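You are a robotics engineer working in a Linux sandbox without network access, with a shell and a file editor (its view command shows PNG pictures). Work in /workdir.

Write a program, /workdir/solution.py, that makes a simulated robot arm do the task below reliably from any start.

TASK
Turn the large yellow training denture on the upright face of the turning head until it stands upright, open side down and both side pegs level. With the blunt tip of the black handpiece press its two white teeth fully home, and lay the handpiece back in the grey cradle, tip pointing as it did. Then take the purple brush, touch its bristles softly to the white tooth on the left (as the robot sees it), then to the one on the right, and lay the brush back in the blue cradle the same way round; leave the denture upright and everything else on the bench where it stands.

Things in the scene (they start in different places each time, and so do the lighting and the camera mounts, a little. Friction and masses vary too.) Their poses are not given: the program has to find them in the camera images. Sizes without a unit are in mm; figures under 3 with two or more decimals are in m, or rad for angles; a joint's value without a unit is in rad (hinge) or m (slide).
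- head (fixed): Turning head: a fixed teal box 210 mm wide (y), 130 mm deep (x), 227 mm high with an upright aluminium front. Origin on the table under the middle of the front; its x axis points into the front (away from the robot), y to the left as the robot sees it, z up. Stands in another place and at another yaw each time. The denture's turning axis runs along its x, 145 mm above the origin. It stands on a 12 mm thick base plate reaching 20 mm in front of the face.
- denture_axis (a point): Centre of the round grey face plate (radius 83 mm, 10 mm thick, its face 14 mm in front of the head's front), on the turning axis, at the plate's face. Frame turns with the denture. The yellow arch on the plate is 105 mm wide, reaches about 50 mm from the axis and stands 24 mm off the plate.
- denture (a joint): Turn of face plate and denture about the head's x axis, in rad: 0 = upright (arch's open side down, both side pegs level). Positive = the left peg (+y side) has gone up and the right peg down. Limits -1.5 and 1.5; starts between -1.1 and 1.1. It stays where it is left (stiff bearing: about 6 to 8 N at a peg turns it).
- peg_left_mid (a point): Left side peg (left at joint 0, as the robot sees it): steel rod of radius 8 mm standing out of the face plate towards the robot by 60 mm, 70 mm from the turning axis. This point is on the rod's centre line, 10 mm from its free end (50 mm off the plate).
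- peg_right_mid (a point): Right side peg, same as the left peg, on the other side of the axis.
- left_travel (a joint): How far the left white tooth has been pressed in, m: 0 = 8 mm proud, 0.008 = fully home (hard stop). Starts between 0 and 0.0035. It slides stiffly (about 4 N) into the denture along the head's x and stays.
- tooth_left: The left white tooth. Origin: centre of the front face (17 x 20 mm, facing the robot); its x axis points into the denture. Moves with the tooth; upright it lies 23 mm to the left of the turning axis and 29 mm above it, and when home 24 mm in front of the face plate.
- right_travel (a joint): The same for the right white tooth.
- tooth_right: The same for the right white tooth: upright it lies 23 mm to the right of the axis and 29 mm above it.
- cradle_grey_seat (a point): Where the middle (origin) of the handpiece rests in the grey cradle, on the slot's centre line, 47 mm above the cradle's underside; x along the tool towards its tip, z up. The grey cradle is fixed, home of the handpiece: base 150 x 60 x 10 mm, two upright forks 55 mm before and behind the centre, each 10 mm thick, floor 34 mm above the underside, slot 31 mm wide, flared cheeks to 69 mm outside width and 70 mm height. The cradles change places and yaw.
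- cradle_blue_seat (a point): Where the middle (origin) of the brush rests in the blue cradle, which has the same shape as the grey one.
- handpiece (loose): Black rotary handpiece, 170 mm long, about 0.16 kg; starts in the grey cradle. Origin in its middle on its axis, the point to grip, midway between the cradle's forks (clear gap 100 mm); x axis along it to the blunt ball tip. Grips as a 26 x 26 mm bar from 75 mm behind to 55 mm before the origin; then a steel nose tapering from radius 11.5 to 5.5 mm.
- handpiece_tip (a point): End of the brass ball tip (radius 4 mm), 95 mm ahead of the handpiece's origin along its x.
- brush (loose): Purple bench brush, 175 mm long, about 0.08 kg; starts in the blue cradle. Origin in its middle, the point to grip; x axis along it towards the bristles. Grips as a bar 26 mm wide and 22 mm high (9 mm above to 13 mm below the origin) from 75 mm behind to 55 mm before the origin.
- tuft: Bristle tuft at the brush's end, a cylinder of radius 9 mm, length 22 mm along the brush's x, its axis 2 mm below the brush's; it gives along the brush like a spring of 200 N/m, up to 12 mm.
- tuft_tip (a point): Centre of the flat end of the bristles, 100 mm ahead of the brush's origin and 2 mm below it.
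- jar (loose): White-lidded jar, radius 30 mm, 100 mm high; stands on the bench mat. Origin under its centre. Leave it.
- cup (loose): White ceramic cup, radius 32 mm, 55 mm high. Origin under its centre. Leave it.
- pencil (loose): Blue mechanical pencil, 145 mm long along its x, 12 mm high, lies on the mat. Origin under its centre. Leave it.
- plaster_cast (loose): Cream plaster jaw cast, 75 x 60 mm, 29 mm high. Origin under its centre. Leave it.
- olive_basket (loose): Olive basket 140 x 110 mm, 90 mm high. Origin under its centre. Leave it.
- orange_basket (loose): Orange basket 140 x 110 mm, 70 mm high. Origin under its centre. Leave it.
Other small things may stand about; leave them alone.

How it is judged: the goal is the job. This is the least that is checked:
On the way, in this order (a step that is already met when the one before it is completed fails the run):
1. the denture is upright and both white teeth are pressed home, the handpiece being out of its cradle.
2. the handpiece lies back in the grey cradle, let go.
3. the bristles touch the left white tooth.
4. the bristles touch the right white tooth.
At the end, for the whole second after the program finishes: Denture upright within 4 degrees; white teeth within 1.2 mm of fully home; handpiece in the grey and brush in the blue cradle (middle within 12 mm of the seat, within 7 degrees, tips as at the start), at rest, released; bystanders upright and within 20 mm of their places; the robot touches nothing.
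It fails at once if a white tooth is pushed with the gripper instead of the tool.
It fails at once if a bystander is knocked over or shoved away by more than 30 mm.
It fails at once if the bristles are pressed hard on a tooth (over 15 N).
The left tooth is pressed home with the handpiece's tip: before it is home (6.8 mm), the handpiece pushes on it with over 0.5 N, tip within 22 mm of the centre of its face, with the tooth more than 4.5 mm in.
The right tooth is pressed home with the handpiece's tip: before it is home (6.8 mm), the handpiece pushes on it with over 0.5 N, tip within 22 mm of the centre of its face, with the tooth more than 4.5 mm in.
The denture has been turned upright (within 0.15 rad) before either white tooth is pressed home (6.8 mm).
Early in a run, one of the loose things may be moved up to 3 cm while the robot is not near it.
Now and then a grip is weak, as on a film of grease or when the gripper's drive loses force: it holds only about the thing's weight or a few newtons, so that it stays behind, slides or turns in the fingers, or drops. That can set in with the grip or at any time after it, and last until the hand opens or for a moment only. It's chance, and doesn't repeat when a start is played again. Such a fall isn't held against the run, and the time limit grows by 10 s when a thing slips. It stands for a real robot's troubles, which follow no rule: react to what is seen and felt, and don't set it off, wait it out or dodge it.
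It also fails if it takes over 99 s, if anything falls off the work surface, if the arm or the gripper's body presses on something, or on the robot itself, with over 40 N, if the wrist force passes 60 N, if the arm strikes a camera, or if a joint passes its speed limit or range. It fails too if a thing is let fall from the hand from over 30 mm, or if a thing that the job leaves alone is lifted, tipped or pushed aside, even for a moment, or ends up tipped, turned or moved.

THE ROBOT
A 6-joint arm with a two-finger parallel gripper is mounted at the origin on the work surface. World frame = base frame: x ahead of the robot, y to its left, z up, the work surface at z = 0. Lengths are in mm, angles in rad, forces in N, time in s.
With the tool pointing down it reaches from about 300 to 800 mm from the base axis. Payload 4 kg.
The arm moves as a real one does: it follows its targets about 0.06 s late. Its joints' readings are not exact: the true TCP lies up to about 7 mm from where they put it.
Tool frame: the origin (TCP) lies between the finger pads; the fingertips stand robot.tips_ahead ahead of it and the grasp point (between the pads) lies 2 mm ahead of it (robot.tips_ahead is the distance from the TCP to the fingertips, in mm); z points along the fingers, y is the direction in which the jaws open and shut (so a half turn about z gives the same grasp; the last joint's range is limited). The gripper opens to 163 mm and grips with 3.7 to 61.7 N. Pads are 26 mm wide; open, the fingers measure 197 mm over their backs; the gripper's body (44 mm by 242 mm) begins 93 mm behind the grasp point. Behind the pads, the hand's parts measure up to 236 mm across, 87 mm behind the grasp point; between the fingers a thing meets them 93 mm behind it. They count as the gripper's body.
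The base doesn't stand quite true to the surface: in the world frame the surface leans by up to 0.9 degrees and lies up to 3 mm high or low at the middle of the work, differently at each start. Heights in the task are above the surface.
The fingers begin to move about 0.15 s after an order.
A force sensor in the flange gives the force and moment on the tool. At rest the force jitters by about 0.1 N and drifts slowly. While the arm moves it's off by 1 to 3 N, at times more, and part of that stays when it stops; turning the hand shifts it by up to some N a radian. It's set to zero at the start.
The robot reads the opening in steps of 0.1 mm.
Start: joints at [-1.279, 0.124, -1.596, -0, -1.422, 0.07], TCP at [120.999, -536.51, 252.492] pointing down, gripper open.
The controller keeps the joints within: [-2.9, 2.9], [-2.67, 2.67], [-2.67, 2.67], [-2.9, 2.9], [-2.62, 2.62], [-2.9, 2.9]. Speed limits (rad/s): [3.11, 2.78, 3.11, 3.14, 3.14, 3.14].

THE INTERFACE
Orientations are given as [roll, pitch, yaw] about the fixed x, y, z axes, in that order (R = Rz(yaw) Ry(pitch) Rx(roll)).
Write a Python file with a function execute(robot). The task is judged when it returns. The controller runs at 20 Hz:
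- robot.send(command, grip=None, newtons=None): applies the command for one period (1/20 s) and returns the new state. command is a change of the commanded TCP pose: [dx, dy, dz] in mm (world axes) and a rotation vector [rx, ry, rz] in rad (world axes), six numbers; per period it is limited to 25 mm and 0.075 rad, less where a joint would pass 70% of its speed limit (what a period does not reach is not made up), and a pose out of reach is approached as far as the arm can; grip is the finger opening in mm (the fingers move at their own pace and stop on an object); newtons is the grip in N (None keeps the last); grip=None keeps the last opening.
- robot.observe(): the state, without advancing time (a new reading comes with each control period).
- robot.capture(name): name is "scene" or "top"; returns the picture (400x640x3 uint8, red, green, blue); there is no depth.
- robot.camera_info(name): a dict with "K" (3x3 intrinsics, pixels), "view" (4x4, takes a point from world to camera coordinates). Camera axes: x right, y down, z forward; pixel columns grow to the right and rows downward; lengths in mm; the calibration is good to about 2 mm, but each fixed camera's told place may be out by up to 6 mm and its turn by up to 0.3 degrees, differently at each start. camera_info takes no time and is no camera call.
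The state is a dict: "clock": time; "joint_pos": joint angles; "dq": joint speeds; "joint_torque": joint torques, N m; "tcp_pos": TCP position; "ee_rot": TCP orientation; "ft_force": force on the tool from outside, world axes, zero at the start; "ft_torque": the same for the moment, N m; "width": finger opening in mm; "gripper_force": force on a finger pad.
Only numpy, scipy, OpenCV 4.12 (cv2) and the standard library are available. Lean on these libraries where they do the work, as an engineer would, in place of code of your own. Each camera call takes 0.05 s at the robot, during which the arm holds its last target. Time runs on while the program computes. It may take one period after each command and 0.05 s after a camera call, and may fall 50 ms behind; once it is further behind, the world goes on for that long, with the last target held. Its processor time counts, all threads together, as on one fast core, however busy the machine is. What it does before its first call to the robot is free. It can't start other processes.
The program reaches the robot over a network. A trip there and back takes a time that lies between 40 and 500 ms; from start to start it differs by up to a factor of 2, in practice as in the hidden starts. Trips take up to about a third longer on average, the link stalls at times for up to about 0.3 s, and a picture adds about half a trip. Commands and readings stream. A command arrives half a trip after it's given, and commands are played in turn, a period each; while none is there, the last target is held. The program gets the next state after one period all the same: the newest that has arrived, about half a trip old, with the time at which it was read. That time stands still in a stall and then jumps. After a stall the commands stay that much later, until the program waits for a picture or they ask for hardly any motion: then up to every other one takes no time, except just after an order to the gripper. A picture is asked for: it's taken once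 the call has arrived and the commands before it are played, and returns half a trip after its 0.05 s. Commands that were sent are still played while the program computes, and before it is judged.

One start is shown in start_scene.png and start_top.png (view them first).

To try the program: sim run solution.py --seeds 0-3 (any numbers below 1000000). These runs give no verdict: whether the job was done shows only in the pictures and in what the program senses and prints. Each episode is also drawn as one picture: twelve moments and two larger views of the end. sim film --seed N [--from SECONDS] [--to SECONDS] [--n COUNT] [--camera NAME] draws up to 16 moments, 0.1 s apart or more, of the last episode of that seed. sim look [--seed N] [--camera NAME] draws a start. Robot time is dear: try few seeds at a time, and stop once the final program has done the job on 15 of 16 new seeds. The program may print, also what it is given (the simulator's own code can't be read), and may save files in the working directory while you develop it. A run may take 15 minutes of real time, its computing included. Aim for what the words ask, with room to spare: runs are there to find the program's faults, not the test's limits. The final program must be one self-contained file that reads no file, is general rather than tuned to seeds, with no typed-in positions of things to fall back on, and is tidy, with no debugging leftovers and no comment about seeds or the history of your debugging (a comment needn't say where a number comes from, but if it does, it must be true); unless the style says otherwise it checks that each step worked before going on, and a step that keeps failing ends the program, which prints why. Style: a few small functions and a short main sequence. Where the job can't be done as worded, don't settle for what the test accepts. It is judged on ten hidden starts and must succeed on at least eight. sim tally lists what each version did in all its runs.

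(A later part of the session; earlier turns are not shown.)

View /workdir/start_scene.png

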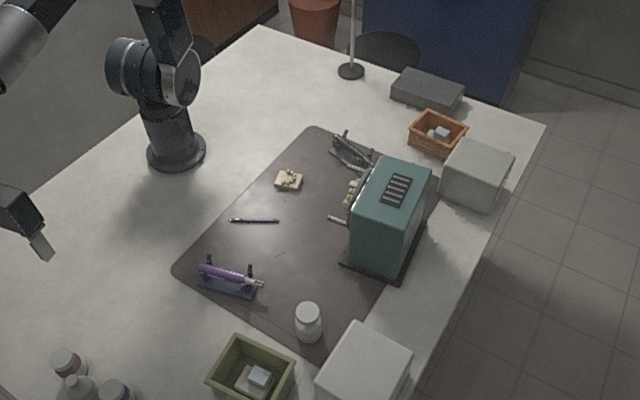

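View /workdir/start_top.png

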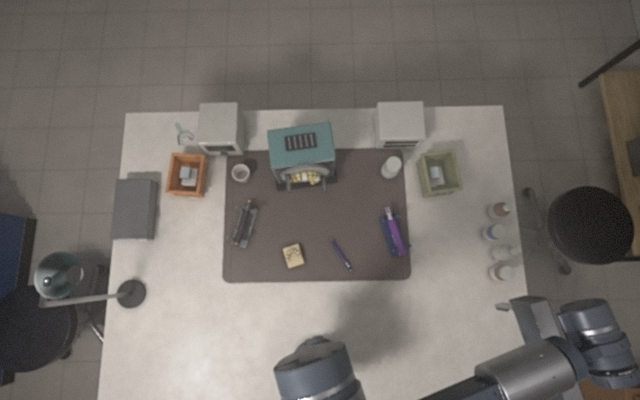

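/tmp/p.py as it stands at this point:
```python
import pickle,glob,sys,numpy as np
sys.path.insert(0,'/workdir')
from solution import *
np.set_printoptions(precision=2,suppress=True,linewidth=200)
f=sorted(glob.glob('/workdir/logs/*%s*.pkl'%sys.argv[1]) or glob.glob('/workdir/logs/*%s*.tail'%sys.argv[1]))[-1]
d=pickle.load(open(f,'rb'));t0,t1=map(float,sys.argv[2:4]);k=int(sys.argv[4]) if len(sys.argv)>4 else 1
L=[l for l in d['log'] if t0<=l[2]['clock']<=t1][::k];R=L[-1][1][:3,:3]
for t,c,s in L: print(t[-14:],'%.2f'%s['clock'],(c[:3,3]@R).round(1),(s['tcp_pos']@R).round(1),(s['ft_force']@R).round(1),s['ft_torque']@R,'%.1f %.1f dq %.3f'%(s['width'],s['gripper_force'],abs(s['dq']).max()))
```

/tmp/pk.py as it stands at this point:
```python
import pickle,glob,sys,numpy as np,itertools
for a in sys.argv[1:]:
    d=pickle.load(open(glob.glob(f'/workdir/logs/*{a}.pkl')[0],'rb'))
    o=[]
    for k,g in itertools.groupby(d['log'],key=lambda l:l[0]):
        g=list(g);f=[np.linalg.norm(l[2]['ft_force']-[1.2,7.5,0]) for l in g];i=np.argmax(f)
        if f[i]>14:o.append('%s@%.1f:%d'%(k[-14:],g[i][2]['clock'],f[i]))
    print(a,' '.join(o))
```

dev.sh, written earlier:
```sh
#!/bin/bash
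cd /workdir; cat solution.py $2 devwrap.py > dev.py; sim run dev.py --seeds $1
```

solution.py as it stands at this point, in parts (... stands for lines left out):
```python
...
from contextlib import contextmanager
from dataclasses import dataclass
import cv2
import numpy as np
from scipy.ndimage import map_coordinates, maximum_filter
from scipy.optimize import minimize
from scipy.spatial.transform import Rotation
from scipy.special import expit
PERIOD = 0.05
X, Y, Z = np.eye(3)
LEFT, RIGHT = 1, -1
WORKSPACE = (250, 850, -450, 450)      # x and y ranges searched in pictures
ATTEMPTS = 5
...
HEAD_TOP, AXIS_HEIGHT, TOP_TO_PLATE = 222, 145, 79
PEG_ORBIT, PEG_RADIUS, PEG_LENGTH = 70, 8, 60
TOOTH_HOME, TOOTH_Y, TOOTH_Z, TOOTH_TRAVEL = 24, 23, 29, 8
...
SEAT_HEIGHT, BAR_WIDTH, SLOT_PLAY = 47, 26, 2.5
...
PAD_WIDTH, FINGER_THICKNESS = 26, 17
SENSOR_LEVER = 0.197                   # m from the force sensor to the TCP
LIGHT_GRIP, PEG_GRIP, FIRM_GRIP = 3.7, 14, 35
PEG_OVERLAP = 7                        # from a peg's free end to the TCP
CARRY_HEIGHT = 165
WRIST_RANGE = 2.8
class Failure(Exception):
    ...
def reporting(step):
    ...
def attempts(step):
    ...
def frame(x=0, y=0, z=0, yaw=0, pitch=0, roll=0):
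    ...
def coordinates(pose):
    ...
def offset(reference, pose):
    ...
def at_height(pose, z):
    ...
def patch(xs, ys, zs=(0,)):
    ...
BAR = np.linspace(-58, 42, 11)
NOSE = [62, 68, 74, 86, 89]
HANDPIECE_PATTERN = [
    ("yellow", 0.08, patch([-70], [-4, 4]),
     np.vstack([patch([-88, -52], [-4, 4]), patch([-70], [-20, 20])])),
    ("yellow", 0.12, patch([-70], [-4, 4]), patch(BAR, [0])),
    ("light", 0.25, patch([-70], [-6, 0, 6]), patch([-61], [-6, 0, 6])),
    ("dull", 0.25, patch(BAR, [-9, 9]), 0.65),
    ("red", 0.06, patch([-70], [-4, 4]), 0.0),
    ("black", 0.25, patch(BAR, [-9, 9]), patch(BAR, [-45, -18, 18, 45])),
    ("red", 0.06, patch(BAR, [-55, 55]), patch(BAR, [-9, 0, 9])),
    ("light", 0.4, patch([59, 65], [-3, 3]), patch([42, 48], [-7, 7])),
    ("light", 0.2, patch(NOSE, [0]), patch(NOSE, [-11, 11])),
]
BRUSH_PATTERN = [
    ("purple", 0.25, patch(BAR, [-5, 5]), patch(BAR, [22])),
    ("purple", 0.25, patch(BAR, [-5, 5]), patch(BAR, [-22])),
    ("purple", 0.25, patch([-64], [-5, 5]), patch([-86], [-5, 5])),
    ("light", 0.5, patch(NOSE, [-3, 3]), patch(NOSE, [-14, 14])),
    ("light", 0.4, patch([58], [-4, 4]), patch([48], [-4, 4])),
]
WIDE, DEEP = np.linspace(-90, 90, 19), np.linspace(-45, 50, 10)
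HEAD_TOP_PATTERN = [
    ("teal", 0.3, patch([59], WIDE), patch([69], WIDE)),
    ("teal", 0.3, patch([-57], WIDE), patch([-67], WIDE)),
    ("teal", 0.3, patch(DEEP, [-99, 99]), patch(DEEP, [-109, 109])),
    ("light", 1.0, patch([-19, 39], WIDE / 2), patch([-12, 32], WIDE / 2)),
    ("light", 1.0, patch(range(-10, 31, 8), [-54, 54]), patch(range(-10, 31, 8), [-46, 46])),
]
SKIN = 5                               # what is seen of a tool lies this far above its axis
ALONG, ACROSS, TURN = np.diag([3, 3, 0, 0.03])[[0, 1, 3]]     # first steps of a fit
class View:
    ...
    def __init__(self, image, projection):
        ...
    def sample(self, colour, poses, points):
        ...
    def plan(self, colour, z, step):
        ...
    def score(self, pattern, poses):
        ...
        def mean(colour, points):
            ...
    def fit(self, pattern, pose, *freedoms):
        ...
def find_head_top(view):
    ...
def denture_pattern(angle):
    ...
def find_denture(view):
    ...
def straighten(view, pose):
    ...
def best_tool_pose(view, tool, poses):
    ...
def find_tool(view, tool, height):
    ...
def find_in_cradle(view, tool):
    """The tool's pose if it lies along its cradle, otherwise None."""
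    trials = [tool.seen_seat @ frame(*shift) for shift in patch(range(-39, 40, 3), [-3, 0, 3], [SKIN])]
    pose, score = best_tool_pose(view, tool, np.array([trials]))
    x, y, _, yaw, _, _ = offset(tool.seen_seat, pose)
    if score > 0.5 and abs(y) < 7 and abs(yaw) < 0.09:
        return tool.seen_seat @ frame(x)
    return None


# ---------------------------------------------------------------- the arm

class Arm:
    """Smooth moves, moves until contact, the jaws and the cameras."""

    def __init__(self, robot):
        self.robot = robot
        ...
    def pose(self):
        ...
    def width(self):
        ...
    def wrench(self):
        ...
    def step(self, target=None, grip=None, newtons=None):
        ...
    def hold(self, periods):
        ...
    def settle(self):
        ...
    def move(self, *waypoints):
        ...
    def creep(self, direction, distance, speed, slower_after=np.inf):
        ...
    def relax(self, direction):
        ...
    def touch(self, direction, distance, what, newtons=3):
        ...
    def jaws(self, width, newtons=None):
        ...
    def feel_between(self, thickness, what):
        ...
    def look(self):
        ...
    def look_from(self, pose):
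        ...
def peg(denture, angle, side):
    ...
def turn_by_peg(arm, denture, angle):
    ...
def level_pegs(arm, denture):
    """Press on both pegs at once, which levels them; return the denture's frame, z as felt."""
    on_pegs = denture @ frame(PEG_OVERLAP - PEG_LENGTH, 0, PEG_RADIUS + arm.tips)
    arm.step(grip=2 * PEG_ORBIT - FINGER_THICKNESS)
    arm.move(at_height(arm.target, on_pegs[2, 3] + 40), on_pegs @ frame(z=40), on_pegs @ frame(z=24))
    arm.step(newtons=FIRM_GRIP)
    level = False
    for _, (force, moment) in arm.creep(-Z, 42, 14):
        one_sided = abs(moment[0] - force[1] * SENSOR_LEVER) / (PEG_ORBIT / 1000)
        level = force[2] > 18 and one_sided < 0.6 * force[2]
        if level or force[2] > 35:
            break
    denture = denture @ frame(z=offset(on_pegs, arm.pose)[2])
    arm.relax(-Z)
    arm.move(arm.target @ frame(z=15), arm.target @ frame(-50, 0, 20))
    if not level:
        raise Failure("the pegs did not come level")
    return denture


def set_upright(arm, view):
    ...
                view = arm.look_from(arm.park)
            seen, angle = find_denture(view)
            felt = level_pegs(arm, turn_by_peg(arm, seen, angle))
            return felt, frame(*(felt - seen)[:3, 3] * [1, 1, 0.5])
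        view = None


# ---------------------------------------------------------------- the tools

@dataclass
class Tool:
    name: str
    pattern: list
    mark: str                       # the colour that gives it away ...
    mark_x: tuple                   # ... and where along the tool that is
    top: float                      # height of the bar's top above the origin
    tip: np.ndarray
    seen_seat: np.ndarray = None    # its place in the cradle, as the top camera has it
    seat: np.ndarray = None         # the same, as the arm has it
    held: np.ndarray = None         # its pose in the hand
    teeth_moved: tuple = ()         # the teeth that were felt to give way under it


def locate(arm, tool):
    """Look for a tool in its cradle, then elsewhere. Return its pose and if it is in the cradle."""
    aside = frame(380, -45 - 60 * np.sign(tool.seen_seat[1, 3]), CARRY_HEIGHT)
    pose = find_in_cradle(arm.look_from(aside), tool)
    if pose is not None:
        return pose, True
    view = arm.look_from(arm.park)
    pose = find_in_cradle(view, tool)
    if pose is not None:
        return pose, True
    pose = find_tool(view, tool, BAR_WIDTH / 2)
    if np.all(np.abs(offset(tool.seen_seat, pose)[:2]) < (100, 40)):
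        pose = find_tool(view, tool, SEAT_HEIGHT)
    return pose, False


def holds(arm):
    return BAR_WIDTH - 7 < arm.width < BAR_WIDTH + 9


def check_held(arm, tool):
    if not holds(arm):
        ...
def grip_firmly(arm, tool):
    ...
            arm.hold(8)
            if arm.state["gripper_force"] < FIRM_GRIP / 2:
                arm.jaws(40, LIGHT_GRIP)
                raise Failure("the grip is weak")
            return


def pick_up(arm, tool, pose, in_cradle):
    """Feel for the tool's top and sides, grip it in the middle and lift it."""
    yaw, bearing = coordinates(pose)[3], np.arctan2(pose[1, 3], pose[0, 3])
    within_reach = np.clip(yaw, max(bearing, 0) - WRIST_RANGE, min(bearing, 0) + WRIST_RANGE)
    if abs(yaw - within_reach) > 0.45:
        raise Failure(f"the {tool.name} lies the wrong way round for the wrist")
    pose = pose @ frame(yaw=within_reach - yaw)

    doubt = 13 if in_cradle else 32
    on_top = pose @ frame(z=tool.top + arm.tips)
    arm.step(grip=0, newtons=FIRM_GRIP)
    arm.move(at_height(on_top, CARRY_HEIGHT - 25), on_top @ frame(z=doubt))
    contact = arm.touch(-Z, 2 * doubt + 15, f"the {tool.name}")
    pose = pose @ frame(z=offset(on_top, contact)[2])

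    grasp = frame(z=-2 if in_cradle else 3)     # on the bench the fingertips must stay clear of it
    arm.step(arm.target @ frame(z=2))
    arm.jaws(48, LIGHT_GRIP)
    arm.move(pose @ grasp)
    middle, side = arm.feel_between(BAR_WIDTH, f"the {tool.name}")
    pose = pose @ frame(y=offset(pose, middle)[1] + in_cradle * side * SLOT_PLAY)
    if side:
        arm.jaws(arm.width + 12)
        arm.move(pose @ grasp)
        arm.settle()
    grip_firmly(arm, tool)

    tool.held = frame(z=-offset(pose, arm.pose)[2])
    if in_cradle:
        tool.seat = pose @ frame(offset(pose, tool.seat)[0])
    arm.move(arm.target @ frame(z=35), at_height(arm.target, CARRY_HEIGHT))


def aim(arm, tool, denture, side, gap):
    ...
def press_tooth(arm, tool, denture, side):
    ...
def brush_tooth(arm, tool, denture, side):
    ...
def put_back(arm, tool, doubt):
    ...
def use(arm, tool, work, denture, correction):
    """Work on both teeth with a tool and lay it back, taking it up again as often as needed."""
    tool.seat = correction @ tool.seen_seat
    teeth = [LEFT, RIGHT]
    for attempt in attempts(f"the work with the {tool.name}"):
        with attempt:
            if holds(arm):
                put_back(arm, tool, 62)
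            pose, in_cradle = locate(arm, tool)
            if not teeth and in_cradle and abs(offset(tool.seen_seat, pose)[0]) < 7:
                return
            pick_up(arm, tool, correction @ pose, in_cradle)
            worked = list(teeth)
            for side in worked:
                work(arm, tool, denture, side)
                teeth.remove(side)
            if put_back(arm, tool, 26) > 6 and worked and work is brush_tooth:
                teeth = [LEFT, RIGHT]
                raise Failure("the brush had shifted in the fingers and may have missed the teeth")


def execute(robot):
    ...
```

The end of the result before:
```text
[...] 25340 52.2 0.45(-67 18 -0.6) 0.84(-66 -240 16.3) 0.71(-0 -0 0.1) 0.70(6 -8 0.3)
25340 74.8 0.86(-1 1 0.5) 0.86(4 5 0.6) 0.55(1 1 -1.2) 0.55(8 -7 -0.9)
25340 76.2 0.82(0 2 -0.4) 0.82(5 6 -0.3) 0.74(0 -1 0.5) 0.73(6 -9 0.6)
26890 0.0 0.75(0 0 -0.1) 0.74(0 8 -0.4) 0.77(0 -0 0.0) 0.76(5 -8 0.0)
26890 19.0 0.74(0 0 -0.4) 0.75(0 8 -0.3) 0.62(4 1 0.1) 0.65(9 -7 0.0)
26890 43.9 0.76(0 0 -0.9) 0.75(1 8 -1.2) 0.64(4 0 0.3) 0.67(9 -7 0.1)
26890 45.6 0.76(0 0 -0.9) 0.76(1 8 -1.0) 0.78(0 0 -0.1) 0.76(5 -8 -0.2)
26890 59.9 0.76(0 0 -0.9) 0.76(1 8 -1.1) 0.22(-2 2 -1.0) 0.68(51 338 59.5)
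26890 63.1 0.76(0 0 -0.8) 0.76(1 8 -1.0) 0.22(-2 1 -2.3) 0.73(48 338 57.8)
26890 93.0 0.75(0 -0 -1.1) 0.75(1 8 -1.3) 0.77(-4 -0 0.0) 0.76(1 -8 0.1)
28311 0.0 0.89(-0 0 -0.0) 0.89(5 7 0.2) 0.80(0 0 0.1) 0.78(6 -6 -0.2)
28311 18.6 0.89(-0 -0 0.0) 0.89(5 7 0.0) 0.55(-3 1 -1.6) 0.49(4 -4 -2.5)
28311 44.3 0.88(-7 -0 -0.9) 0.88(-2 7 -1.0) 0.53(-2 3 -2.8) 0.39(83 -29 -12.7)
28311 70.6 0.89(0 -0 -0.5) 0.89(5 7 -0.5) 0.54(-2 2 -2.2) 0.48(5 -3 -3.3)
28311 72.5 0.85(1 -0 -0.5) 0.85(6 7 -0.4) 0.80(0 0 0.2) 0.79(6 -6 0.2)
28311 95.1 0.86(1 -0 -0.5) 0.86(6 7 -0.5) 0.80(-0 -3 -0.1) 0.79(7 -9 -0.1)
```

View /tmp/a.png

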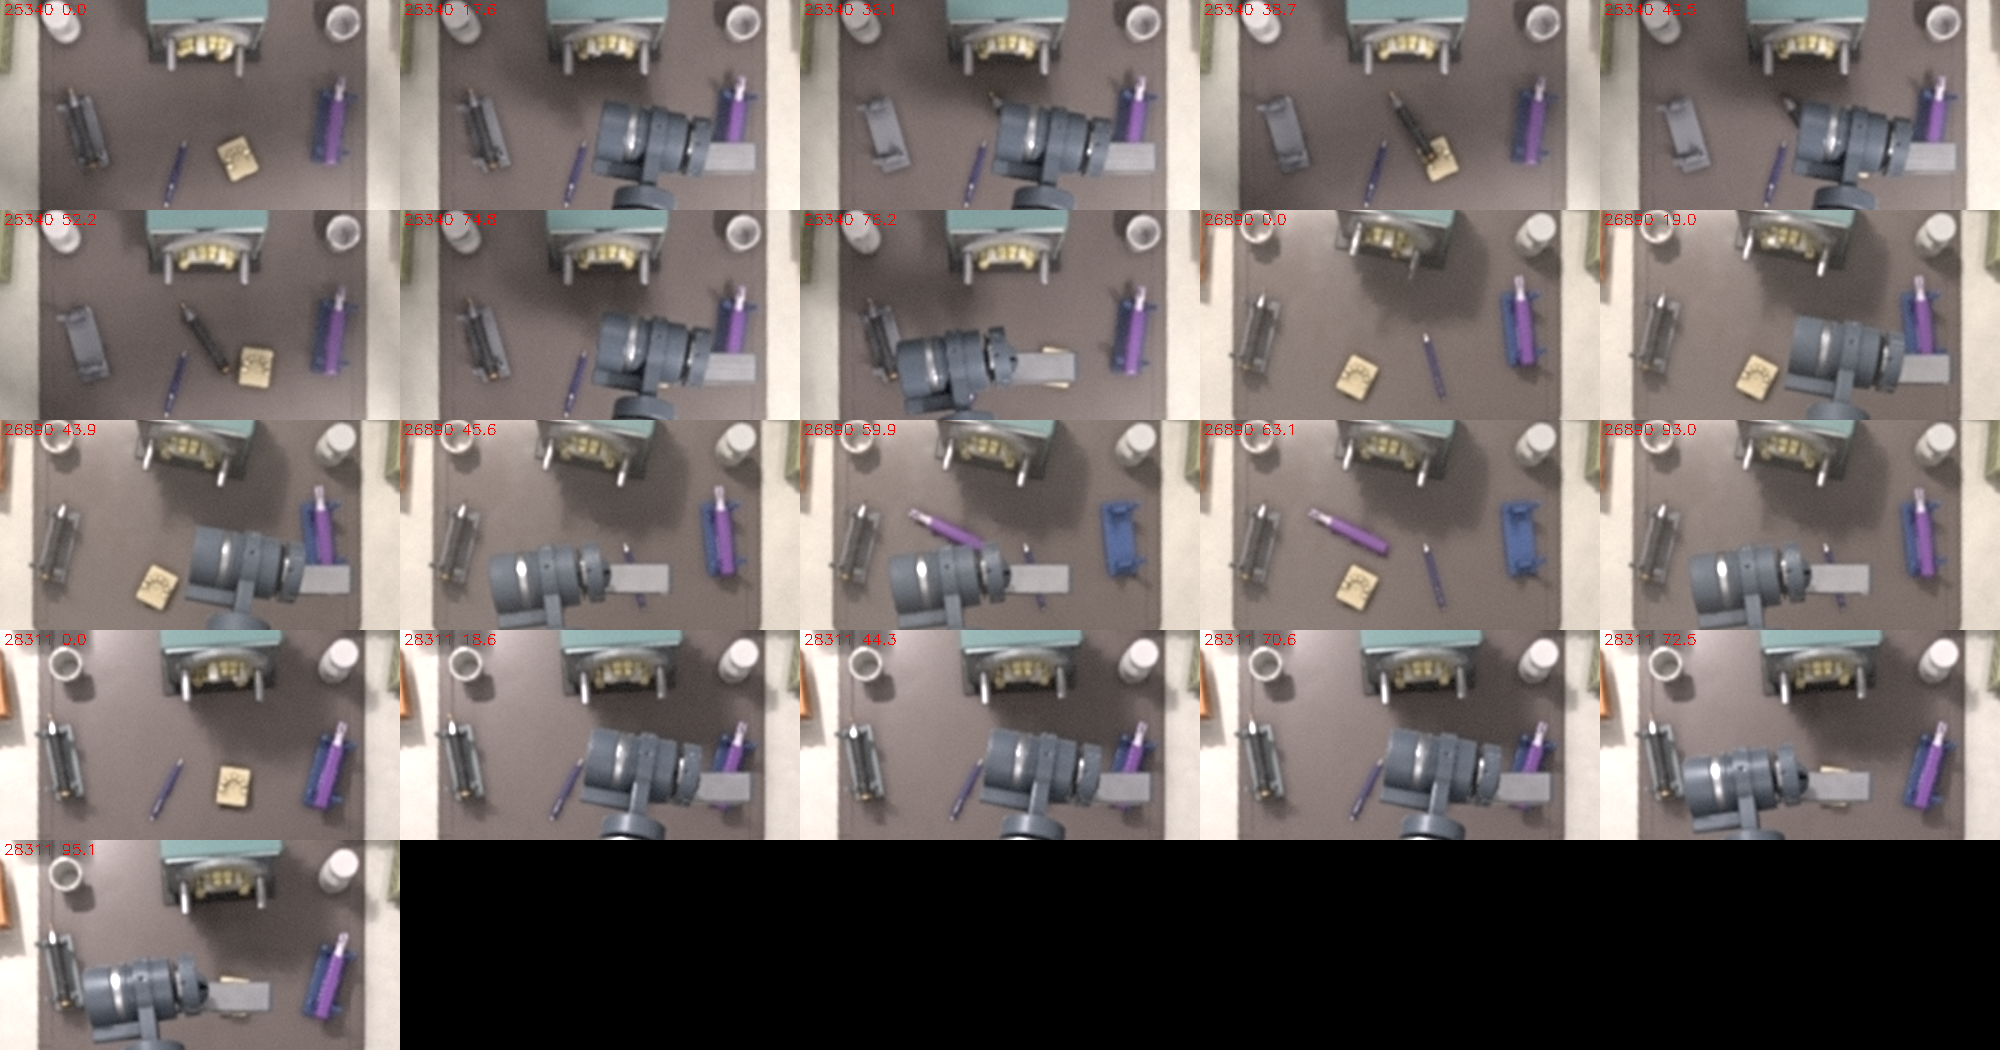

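```bash
cd /workdir; sim film --seed 22 --from 87 --to 92.5 --n 2; python3 /tmp/p.py 28311 90.7 91.5 1; python3 /tmp/p.py 28311 80.1 80.7 1; python3 -c "
import cv2,glob
for f in glob.glob('pics/part_*22.png'): print(f,cv2.imread(f).shape)
a=cv2.imread('pics/part_1_22.png');cv2.imwrite('/tmp/a.png',cv2.resize(a,None,fx=1.7,fy=1.7,interpolation=cv2.INTER_CUBIC))"
```

View /tmp/a.png

```text
picture: /workdir/pics/part_2_22.png
put_back 90.71 [ 488.9 -123.1   66.6] [ 490.1 -124.    70.2] [ 2.3 -0.8 -0.3] [ 0.01 -0.06 -0.09] 25.9 35.0 dq 0.020
put_back 90.75 [ 488.9 -123.1   65.8] [ 489.7 -123.9   69.6] [ 2.3 -0.1 -0.8] [ 0.   -0.04 -0.07] 25.9 35.0 dq 0.019
put_back 90.81 [ 488.9 -123.1   65. ] [ 489.4 -123.8   69.1] [ 2.  -0.7 -0.6] [-0.   -0.04 -0.08] 25.9 35.0 dq 0.011
put_back 90.86 [ 488.9 -123.1   65. ] [ 489.4 -123.8   68.7] [ 2.2 -0.7  0. ] [-0.01 -0.03 -0.07] 25.9 35.0 dq 0.024
put_back 90.91 [ 488.9 -123.1   64.2] [ 489.6 -123.9   68.1] [ 1.9 -0.6  0.1] [-0.01 -0.04 -0.05] 25.9 35.0 dq 0.037
put_back 90.95 [ 488.9 -123.1   63.4] [ 489.6 -123.9   67.4] [ 2.1 -0.9 -0.2] [ 0.   -0.07 -0.08] 25.9 35.0 dq 0.036
put_back 91.01 [ 488.9 -123.1   62.6] [ 489.5 -123.8   66.4] [ 2.4 -0.9  4.8] [-0.06 -0.36 -0.07] 25.9 35.0 dq 0.021
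put_back 91.06 [ 488.9 -123.1   62.6] [ 489.5 -123.9   66. ] [ 1.2 -0.6  7.3] [-0.04 -0.23 -0.08] 25.9 35.0 dq 0.014
put_back 91.11 [ 488.9 -123.1   61.8] [ 489.5 -123.8   65.4] [ 1.9  2.  -0.3] [ 0.52 -0.04  0.08] 25.9 35.0 dq 0.024
put_back 91.16 [ 488.9 -123.1   61. ] [ 489.3 -123.8   64.5] [1.8 0.7 0. ] [0.37 0.04 0.05] 26.1 3.7 dq 0.039
put_back 91.20 [ 488.9 -123.1   60.2] [ 489.  -123.7   63.6] [ 2.8  2.  -0.7] [ 0.54 -0.13  0.07] 26.1 3.7 dq 0.023
put_back 91.26 [ 488.9 -123.1   59.4] [ 488.6 -123.7   62.7] [2.1 1.8 0.3] [ 0.54 -0.    0.07] 26.2 3.7 dq 0.018
put_back 91.31 [ 488.9 -123.1   58.6] [ 488.6 -123.7   62.1] [2.  2.4 0.2] [0.58 0.02 0.07] 26.2 3.7 dq 0.033
put_back 91.36 [ 488.9 -123.1   57.8] [ 488.8 -123.7   61.5] [2.  2.8 0.5] [ 0.57 -0.01  0.09] 26.2 3.7 dq 0.034
put_back 91.41 [ 488.9 -123.1   57. ] [ 488.9 -123.7   60.8] [2.1 2.6 0.4] [ 0.57 -0.02  0.08] 26.2 3.7 dq 0.034
put_back 91.46 [ 488.9 -123.1   56.2] [ 489.  -123.7   60. ] [2.1 2.5 0.4] [ 0.56 -0.03  0.1 ] 26.2 3.7 dq 0.033
pick_up 80.11 [ 488.8 -122.8   49.5] [ 489.  -123.1   44.6] [ 2.1  0.7 -0.9] [ 0.19  0.02 -0.02] 25.9 35.0 dq 0.001
pick_up 80.16 [ 488.8 -122.8   54.9] [ 489.  -123.2   44.7] [ 1.8  1.1 -1.2] [ 0.2   0.01 -0.02] 25.9 35.0 dq 0.005
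pick_up 80.21 [ 488.8 -122.8   61.3] [ 489.2 -123.2   45. ] [ 1.6  1.5 -2.4] [0.33 0.09 0.03] 25.9 35.0 dq 0.025
pick_up 80.26 [ 488.8 -122.8   67.7] [ 489.2 -123.2   46.5] [ 2.8  1.5 -2.4] [ 0.38 -0.05  0.05] 25.9 35.0 dq 0.130
pick_up 80.31 [ 488.8 -122.8   73.3] [ 488.5 -123.1   50. ] [ 2.5  0.2 -1.8] [ 0.01 -0.03 -0.06] 25.9 35.0 dq 0.233
pick_up 80.36 [ 488.8 -122.8   78.2] [ 488.2 -123.    55.6] [ 2.5 -0.7 -1.6] [ 0.01 -0.01 -0.05] 25.9 35.0 dq 0.271
pick_up 80.41 [ 488.8 -122.8   82.9] [ 488.7 -123.1   62.9] [ 2.8 -0.1 -2. ] [ 0.14 -0.01 -0.01] 25.9 35.0 dq 0.273
pick_up 80.46 [ 488.8 -122.8   88.2] [ 489.6 -123.3   70.7] [ 2.1 -0.5 -1.3] [-0.02 -0.04 -0.07] 25.9 35.0 dq 0.243
pick_up 80.51 [ 488.8 -122.8   95.1] [ 490.7 -123.4   77.8] [ 2.6 -0.8 -0.3] [-0.01 -0.04 -0.05] 25.9 35.0 dq 0.213
pick_up 80.56 [ 488.8 -122.8  103.6] [ 491.1 -123.5   83.5] [ 3.2 -0.5 -0.1] [-0.01 -0.06 -0.09] 25.9 35.0 dq 0.199
pick_up 80.61 [ 488.8 -122.8  113.3] [ 490.8 -123.5   88. ] [ 2.6 -0.2 -0.5] [-0.01 -0.06 -0.07] 25.9 35.0 dq 0.217
pick_up 80.65 [ 488.8 -122.8  123.5] [ 489.9 -123.3   91.7] [ 2.8 -0.4 -1.1] [-0.02 -0.03 -0.07] 25.9 35.0 dq 0.266
pics/part_1_22.png (675, 1200, 3)
pics/part_2_22.png (450, 1200, 3)
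```

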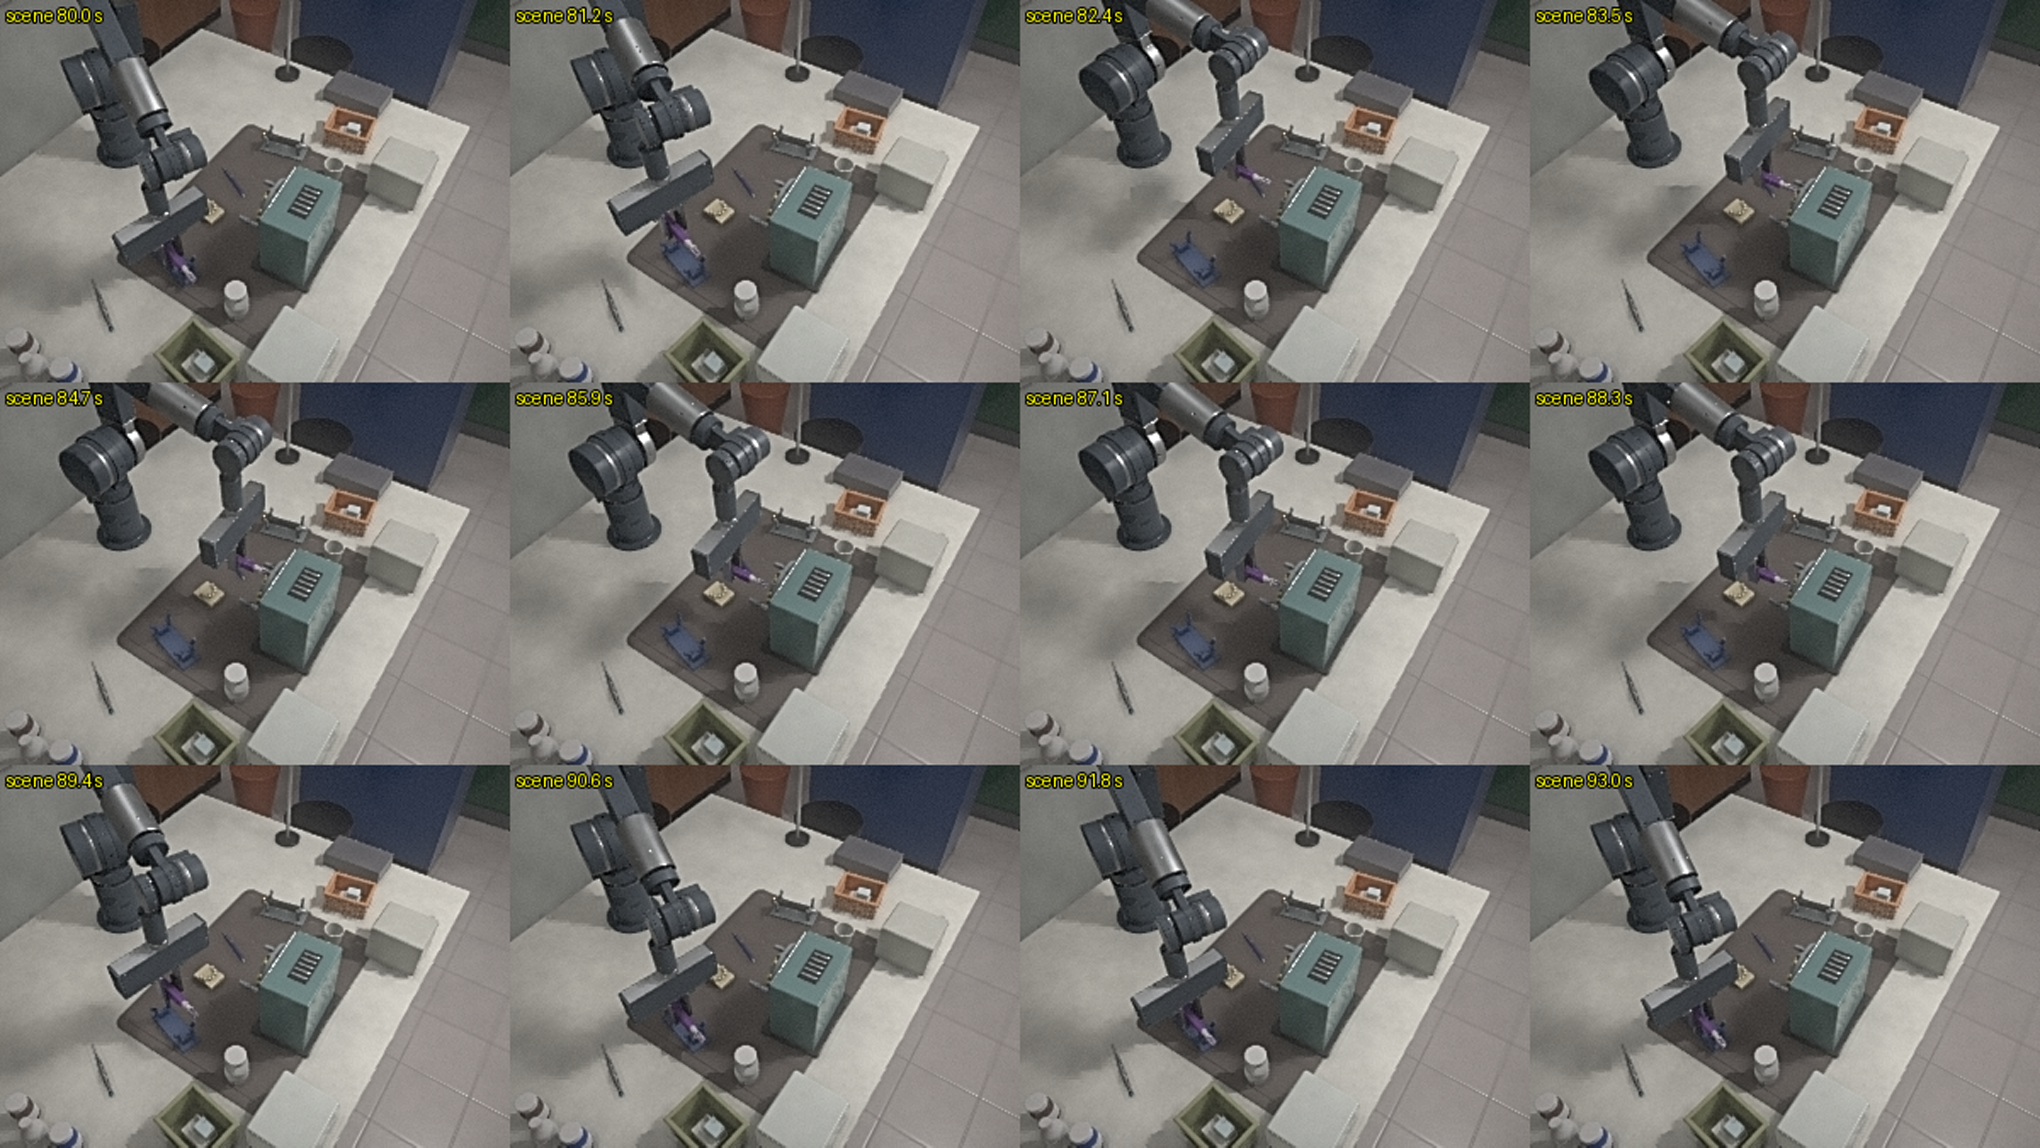

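```bash
cd /workdir; python3 - <<'E'
s=open('solution.py').read()
def R(a,b):
    global s
    assert a in s,a
    s=s.replace(a,b)
R("""# ---------------------------------------------------------------- the arm""",'''def clearest_grip(view, pose):
    """How far along a fallen tool the fingers have most bare mat to stand on."""
    xs = np.arange(-28, 29, 7)
    poses = np.array([pose @ frame(x) for x in xs])
    footprint = patch(range(-18, 19, 4), [-46, -38, -30, -23, 23, 30, 38, 46])
    clutter = 0.0005 * np.abs(xs)
    for colour in ("yellow", "red"):
        values = view.sample(colour, poses, footprint)
        clutter += np.abs(values - np.median(values)).max(1)
    return xs[clutter.argmin()]


# ---------------------------------------------------------------- the arm''')
R("on_pegs[2, 3] + 40), on_pegs @ frame(z=40), on_pegs @ frame(z=24))","on_pegs[2, 3] + 34), on_pegs @ frame(z=34), on_pegs @ frame(z=13))")
R("arm.creep(-Z, 42, 14)","arm.creep(-Z, 32, 14)")
a=s.index('def locate');b=s.index('def holds')
s=s[:a]+'''def locate(arm, tool):
    """Look for a tool in its cradle, then elsewhere.

    Return its pose, whether it is in the cradle, and where along it to grip.
    """
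    for lookout in (LOOKOUT, arm.park):
        view = arm.look_from(lookout)
        pose = find_in_cradle(view, tool)
        if pose is not None:
            return pose, True, 0
    pose = find_tool(view, tool, BAR_WIDTH / 2)
    if np.all(np.abs(offset(tool.seen_seat, pose)[:2]) < (100, 40)):
        pose = find_tool(view, tool, SEAT_HEIGHT)
    return pose, False, clearest_grip(view, pose)


'''+s[b:]
R("def pick_up(arm, tool, pose, in_cradle):","def pick_up(arm, tool, pose, in_cradle, along):")
R("pose = pose @ frame(yaw=within_reach - yaw)","pose = pose @ frame(along, yaw=within_reach - yaw)")
R("tool.held = frame(z=-offset(pose, arm.pose)[2])","tool.held = frame(-along, 0, -offset(pose, arm.pose)[2])")
R("pose, in_cradle = locate(arm, tool)","pose, in_cradle, along = locate(arm, tool)")
R("correction @ pose, in_cradle)","correction @ pose, in_cradle, along)")
R("""            worked = list(teeth)
            for side in worked:
                work(arm, tool, denture, side)
                teeth.remove(side)
            if put_back(arm, tool, 26) > 6 and worked and work is brush_tooth:
                teeth = [LEFT, RIGHT]
                raise Failure("the brush had shifted in the fingers and may have missed the teeth")
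""","""            while teeth:
                work(arm, tool, denture, teeth[0])
                teeth.pop(0)
            put_back(arm, tool, 28)
""")
R("score > 0.5 and","score > 0.52 and")
R("""# ---------------------------------------------------------------- the tools
""","""# ---------------------------------------------------------------- the tools

LOOKOUT = frame(345, -25, CARRY_HEIGHT)     # from here the arm hides neither side of the mat

""")
open('solution.py','w').write(s)
E
sed -i 's/^_aim=aim/_aim=aim\ndef _shot(arm):\n    i=arm.robot.camera_info("scene"); _PICS.append((_now(),arm.robot.capture("scene").astype(np.float16),i["K"]@i["view"][:3],arm.pose))/; s/arm.look(.scene.,1)/_shot(arm)/' extra.py
cat >> /tmp/pk.py <<'E'
    w=[(round(l[2]['clock'],1),round(l[2]['gripper_force'],1)) for l in d['log'] if 'tooth' in l[0] and l[2]['gripper_force']<25]
    if w: print('   weak',w[0],w[-1],len(w))
E
./dev.sh 30-37 extra.py > /tmp/o.txt; grep -v -e feel -e touch -e find_ -e drawn /tmp/o.txt; python3 /tmp/pk.py $(grep -o 'log [0-9_]*' /tmp/o.txt | cut -d_ -f2)
```

```text
seed 30: ran (70.75 s, 0.67 s of it while the program computed)
  peaks (forces smoothed over 0.04 s; joint_speed as a share of its limit): {'wrist_N': 29.01, 'joint_speed': 0.38}
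  printed:
    log 1799229969380_31053
      0.0- 12.5 turn_by_peg [606.6 -8.7 145.0 | 2.9 0.0]
     12.5- 17.4 level_pegs [606.6 -8.7 139.1 | 2.9 0.0]
     17.4- 18.5 locate ([469.5 273.1 47.0 | -13.7 0.0], True, 0)
     18.5- 28.4 pick_up None
     28.4- 33.1 press_tooth (-6.28, 1.08)
     33.1- 36.9 press_tooth (-4.17, 0.97)
     36.9- 43.0 put_back -0.02
     43.0- 45.1 locate ([468.3 273.4 47.0 | -13.7 0.0], True, 0)
     45.1- 45.8 locate ([453.6 -254.5 47.0 | 6.4 0.0], True, 0)
     45.8- 54.1 pick_up None
     54.1- 58.2 brush_tooth 1.08
     58.2- 61.3 brush_tooth 0.58
     61.3- 66.9 put_back -0.44
     66.9- 68.8 locate ([455.3 -254.3 47.0 | 6.4 0.0], True, 0)
seed 31: ran (70.28 s, 0.74 s of it while the program computed)
  peaks (forces smoothed over 0.04 s; joint_speed as a share of its limit): {'wrist_N': 30.18, 'joint_speed': 0.36}
  printed:
    log 1799229969378_31057
      0.0- 11.8 turn_by_peg [632.2 -52.5 145.0 | -0.9 0.0]
     11.8- 16.6 level_pegs [632.2 -52.5 141.2 | -0.9 0.0]
     16.6- 17.9 locate ([492.0 -269.5 47.0 | -9.9 0.0], True, 0)
     17.9- 27.2 pick_up None
     27.2- 32.2 press_tooth (-0.40, 5.22)
     32.2- 36.5 press_tooth (-2.31, 5.39)
     36.5- 41.9 put_back -0.04
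     41.9- 43.9 locate ([489.8 -269.1 47.0 | -9.9 0.0], True, 0)
     43.9- 44.6 locate ([475.7 237.4 47.0 | 16.5 0.0], True, 0)
     44.6- 52.9 pick_up None
     52.9- 57.3 brush_tooth 2.93
     57.3- 60.6 brush_tooth 2.60
     60.6- 66.3 put_back -0.50
     66.3- 68.3 locate ([475.7 237.5 47.0 | 16.5 0.0], True, 0)
seed 32: ran (88.27 s, 0.85 s of it while the program computed)
  peaks (forces smoothed over 0.04 s; joint_speed as a share of its limit): {'wrist_N': 26.2, 'joint_speed': 0.4}
  printed:
    log 1799229969378_31056
      0.0- 11.5 turn_by_peg [603.8 9.8 145.0 | -5.1 0.0]
     11.5- 16.0 level_pegs [603.8 9.8 141.5 | -5.1 0.0]
     16.0- 17.1 locate ([475.7 294.8 47.0 | 5.5 0.0], True, 0)
     17.1- 25.6 pick_up None
     25.6- 30.7 press_tooth (-7.09, 0.52)
     30.7- 31.3 press_tooth FAIL the hand ran into something
    Trouble in the work with the handpiece: the hand ran into something.
     31.3- 38.9 put_back -0.16
     38.9- 41.0 locate ([475.6 294.8 47.0 | 5.5 0.0], True, 0)
     41.0- 49.8 pick_up None
     49.8- 54.3 press_tooth (-5.53, 0.72)
     54.3- 60.0 put_back -0.47
     60.0- 62.1 locate ([475.3 294.7 47.0 | 5.5 0.0], True, 0)
     62.1- 62.8 locate ([472.0 -254.0 47.0 | 1.2 0.0], True, 0)
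     62.8- 71.7 pick_up None
     71.7- 75.8 brush_tooth 0.82
     75.8- 78.8 brush_tooth 0.13
     78.8- 84.3 put_back -0.02
     84.3- 86.3 locate ([471.6 -254.0 47.0 | 1.2 0.0], True, 0)
seed 33: ran (67.73 s, 0.55 s of it while the program computed)
  peaks (forces smoothed over 0.04 s; joint_speed as a share of its limit): {'wrist_N': 30.31, 'joint_speed': 0.39}
  printed:
    log 1799229969378_31058
      0.0- 11.6 turn_by_peg [619.1 10.3 145.0 | -6.4 0.0]
     11.6- 16.4 level_pegs [619.1 10.3 138.4 | -6.4 0.0]
     16.4- 17.6 locate ([450.2 -259.2 47.0 | 1.1 0.0], True, 0)
     17.6- 26.5 pick_up None
     26.5- 31.4 press_tooth (-4.28, 1.64)
     31.4- 35.2 press_tooth (-6.69, 1.17)
     35.2- 40.6 put_back 0.02
     40.6- 42.5 locate ([448.0 -259.3 47.0 | 1.1 0.0], True, 0)
     42.5- 43.1 locate ([462.6 255.2 47.0 | -16.3 0.0], True, 0)
     43.1- 51.5 pick_up None
     51.5- 55.3 brush_tooth 0.90
     55.3- 58.4 brush_tooth 1.20
     58.4- 63.8 put_back -0.50
     63.8- 65.9 locate ([464.2 254.7 47.0 | -16.3 0.0], True, 0)
seed 34: ran (69.84 s, 0.63 s of it while the program computed)
  peaks (forces smoothed over 0.04 s; joint_speed as a share of its limit): {'wrist_N': 29.91, 'joint_speed': 0.37}
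  printed:
    log 1799230035874_2432
      0.0- 11.8 turn_by_peg [599.7 44.3 145.0 | 4.3 0.0]
     11.8- 16.6 level_pegs [599.7 44.3 137.3 | 4.3 0.0]
     16.6- 17.8 locate ([461.1 267.4 47.0 | 13.1 0.0], True, 0)
     17.8- 26.3 pick_up None
     26.3- 31.2 press_tooth (-4.47, 3.89)
     31.2- 35.2 press_tooth (-1.52, 3.92)
     35.2- 41.2 put_back -0.51
     41.2- 43.3 locate ([460.6 267.3 47.0 | 13.1 0.0], True, 0)
     43.3- 44.0 locate ([456.7 -240.9 47.0 | 6.7 0.0], True, 0)
     44.0- 52.6 pick_up None
     52.6- 56.9 brush_tooth 1.58
     56.9- 60.3 brush_tooth 1.28
     60.3- 65.9 put_back -0.46
     65.9- 67.8 locate ([456.6 -240.9 47.0 | 6.7 0.0], True, 0)
seed 35: ran (70.93 s, 0.66 s of it while the program computed)
  peaks (forces smoothed over 0.04 s; joint_speed as a share of its limit): {'wrist_N': 31.78, 'joint_speed': 0.39}
  printed:
    log 1799230038872_2832
      0.0- 11.3 turn_by_peg [613.1 -9.1 145.0 | 12.8 0.0]
     11.3- 16.3 level_pegs [613.1 -9.1 140.1 | 12.8 0.0]
     16.3- 17.4 locate ([446.4 236.9 47.0 | 13.7 0.0], True, 0)
     17.4- 26.0 pick_up None
     26.0- 31.0 press_tooth (-4.33, 2.01)
     31.0- 35.0 press_tooth (-3.31, 2.10)
     35.0- 40.8 put_back -0.53
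     40.8- 42.8 locate ([447.2 237.1 47.0 | 13.7 0.0], True, 0)
     42.8- 43.6 locate ([477.7 -240.9 47.0 | -11.1 0.0], True, 0)
     43.6- 53.2 pick_up None
     53.2- 57.8 brush_tooth 3.44
     57.8- 61.3 brush_tooth 3.36
     61.3- 66.9 put_back 0.01
     66.9- 68.8 locate ([476.9 -240.7 47.0 | -11.1 0.0], True, 0)
seed 36: ran (67.43 s, 0.58 s of it while the program computed)
  peaks (forces smoothed over 0.04 s; joint_speed as a share of its limit): {'wrist_N': 27.72, 'joint_speed': 0.36}
  printed:
    log 1799230039271_2901
      0.0- 11.9 turn_by_peg [608.0 -9.8 145.0 | -2.7 0.0]
     11.9- 16.7 level_pegs [608.0 -9.8 141.2 | -2.7 0.0]
     16.7- 17.8 locate ([456.2 -279.0 47.0 | 12.8 0.0], True, 0)
     17.8- 26.2 pick_up None
     26.2- 30.9 press_tooth (-6.70, 0.02)
     30.9- 34.6 press_tooth (-5.70, -0.01)
     34.6- 40.4 put_back -0.50
     40.4- 42.3 locate ([456.2 -279.1 47.0 | 12.8 0.0], True, 0)
     42.3- 43.0 locate ([466.9 258.4 47.0 | -3.5 0.0], True, 0)
     43.0- 51.2 pick_up None
     51.2- 55.0 brush_tooth -2.70
     55.0- 57.7 brush_tooth -2.63
     57.7- 63.4 put_back -0.32
     63.4- 65.4 locate ([469.7 258.2 47.0 | -3.5 0.0], True, 0)
seed 37: ran (71.18 s, 0.42 s of it while the program computed)
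  peaks (forces smoothed over 0.04 s; joint_speed as a share of its limit): {'wrist_N': 29.7, 'joint_speed': 0.39}
  printed:
    log 1799230054114_3617
      0.0- 11.7 turn_by_peg [628.0 20.0 145.0 | 6.1 0.0]
     11.7- 16.4 level_pegs [628.0 20.0 138.2 | 6.1 0.0]
     16.4- 17.6 locate ([453.1 -280.7 47.0 | -14.9 0.0], True, 0)
     17.6- 27.0 pick_up None
     27.0- 32.4 press_tooth (1.31, 6.35)
     32.4- 36.8 press_tooth (-0.35, 6.22)
     36.8- 42.2 put_back 0.02
     42.2- 44.2 locate ([452.3 -280.5 47.0 | -14.9 0.0], True, 0)
     44.2- 45.0 locate ([457.4 256.6 47.0 | 6.4 0.0], True, 0)
     45.0- 53.8 pick_up None
     53.8- 58.1 brush_tooth 1.15
     58.1- 61.2 brush_tooth 0.29
     61.2- 67.1 put_back -0.29
     67.1- 69.2 locate ([457.4 256.6 47.0 | 6.4 0.0], True, 0)
8 run
31053 n_by_peg/touch@6.0:16 turn_by_peg@8.7:31 level_pegs@16.4:29 pick_up/touch@23.1:29 press_tooth@36.7:22 put_back@42.2:18 pick_up/touch@49.8:29 put_back@66.1:18
31057 n_by_peg/touch@5.2:18 rn_by_peg/feel@7.2:15 turn_by_peg@9.2:17 rn_by_peg/feel@11.2:16 turn_by_peg@11.6:15 level_pegs@15.6:33 pick_up/touch@21.9:25 press_tooth@36.4:25 put_back@41.2:15 pick_up/touch@48.5:31 put_back@65.5:21
31056 rn_by_peg/feel@7.9:15 turn_by_peg@8.8:22 level_pegs@14.9:26 pick_up/touch@21.2:26 press_tooth@30.7:23 pick_up/touch@45.3:28 press_tooth@54.1:14 put_back@59.2:14 pick_up/touch@66.7:25 put_back@83.6:15
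31058 n_by_peg/touch@5.9:15 rn_by_peg/feel@8.1:16 turn_by_peg@8.4:16 level_pegs@15.4:32 pick_up/touch@21.2:27 press_tooth@35.1:23 put_back@39.9:16 pick_up/touch@47.0:28 put_back@63.1:18
2432 n_by_peg/touch@5.7:16 turn_by_peg@10.2:21 level_pegs@15.7:23 pick_up/touch@21.8:29 press_tooth@31.1:24 put_back@40.5:27 pick_up/touch@48.2:30 put_back@65.0:17
2832 level_pegs@15.3:31 pick_up/touch@21.5:33 press_tooth@30.8:20 put_back@40.1:17 pick_up/touch@47.9:29 put_back@66.2:22
2901 turn_by_peg@10.2:22 level_pegs@15.6:29 pick_up/touch@21.6:25 press_tooth@34.4:19 put_back@39.6:15 pick_up/touch@46.9:27 put_back@62.6:15
3617 turn_by_peg@4.0:14 n_by_peg/touch@5.7:17 rn_by_peg/feel@7.8:21 turn_by_peg@8.2:18 rn_by_peg/feel@11.1:14 level_pegs@15.4:30 locate@16.9:14 pick_up@19.1:15 pick_up/touch@21.5:29 press_tooth@36.5:22 put_back@41.5:17 pick_up@46.1:14 pick_up/touch@49.3:30 pick_up@53.4:14 brush_tooth@54.7:14 put_back@66.4:25 locate@69.0:14
```

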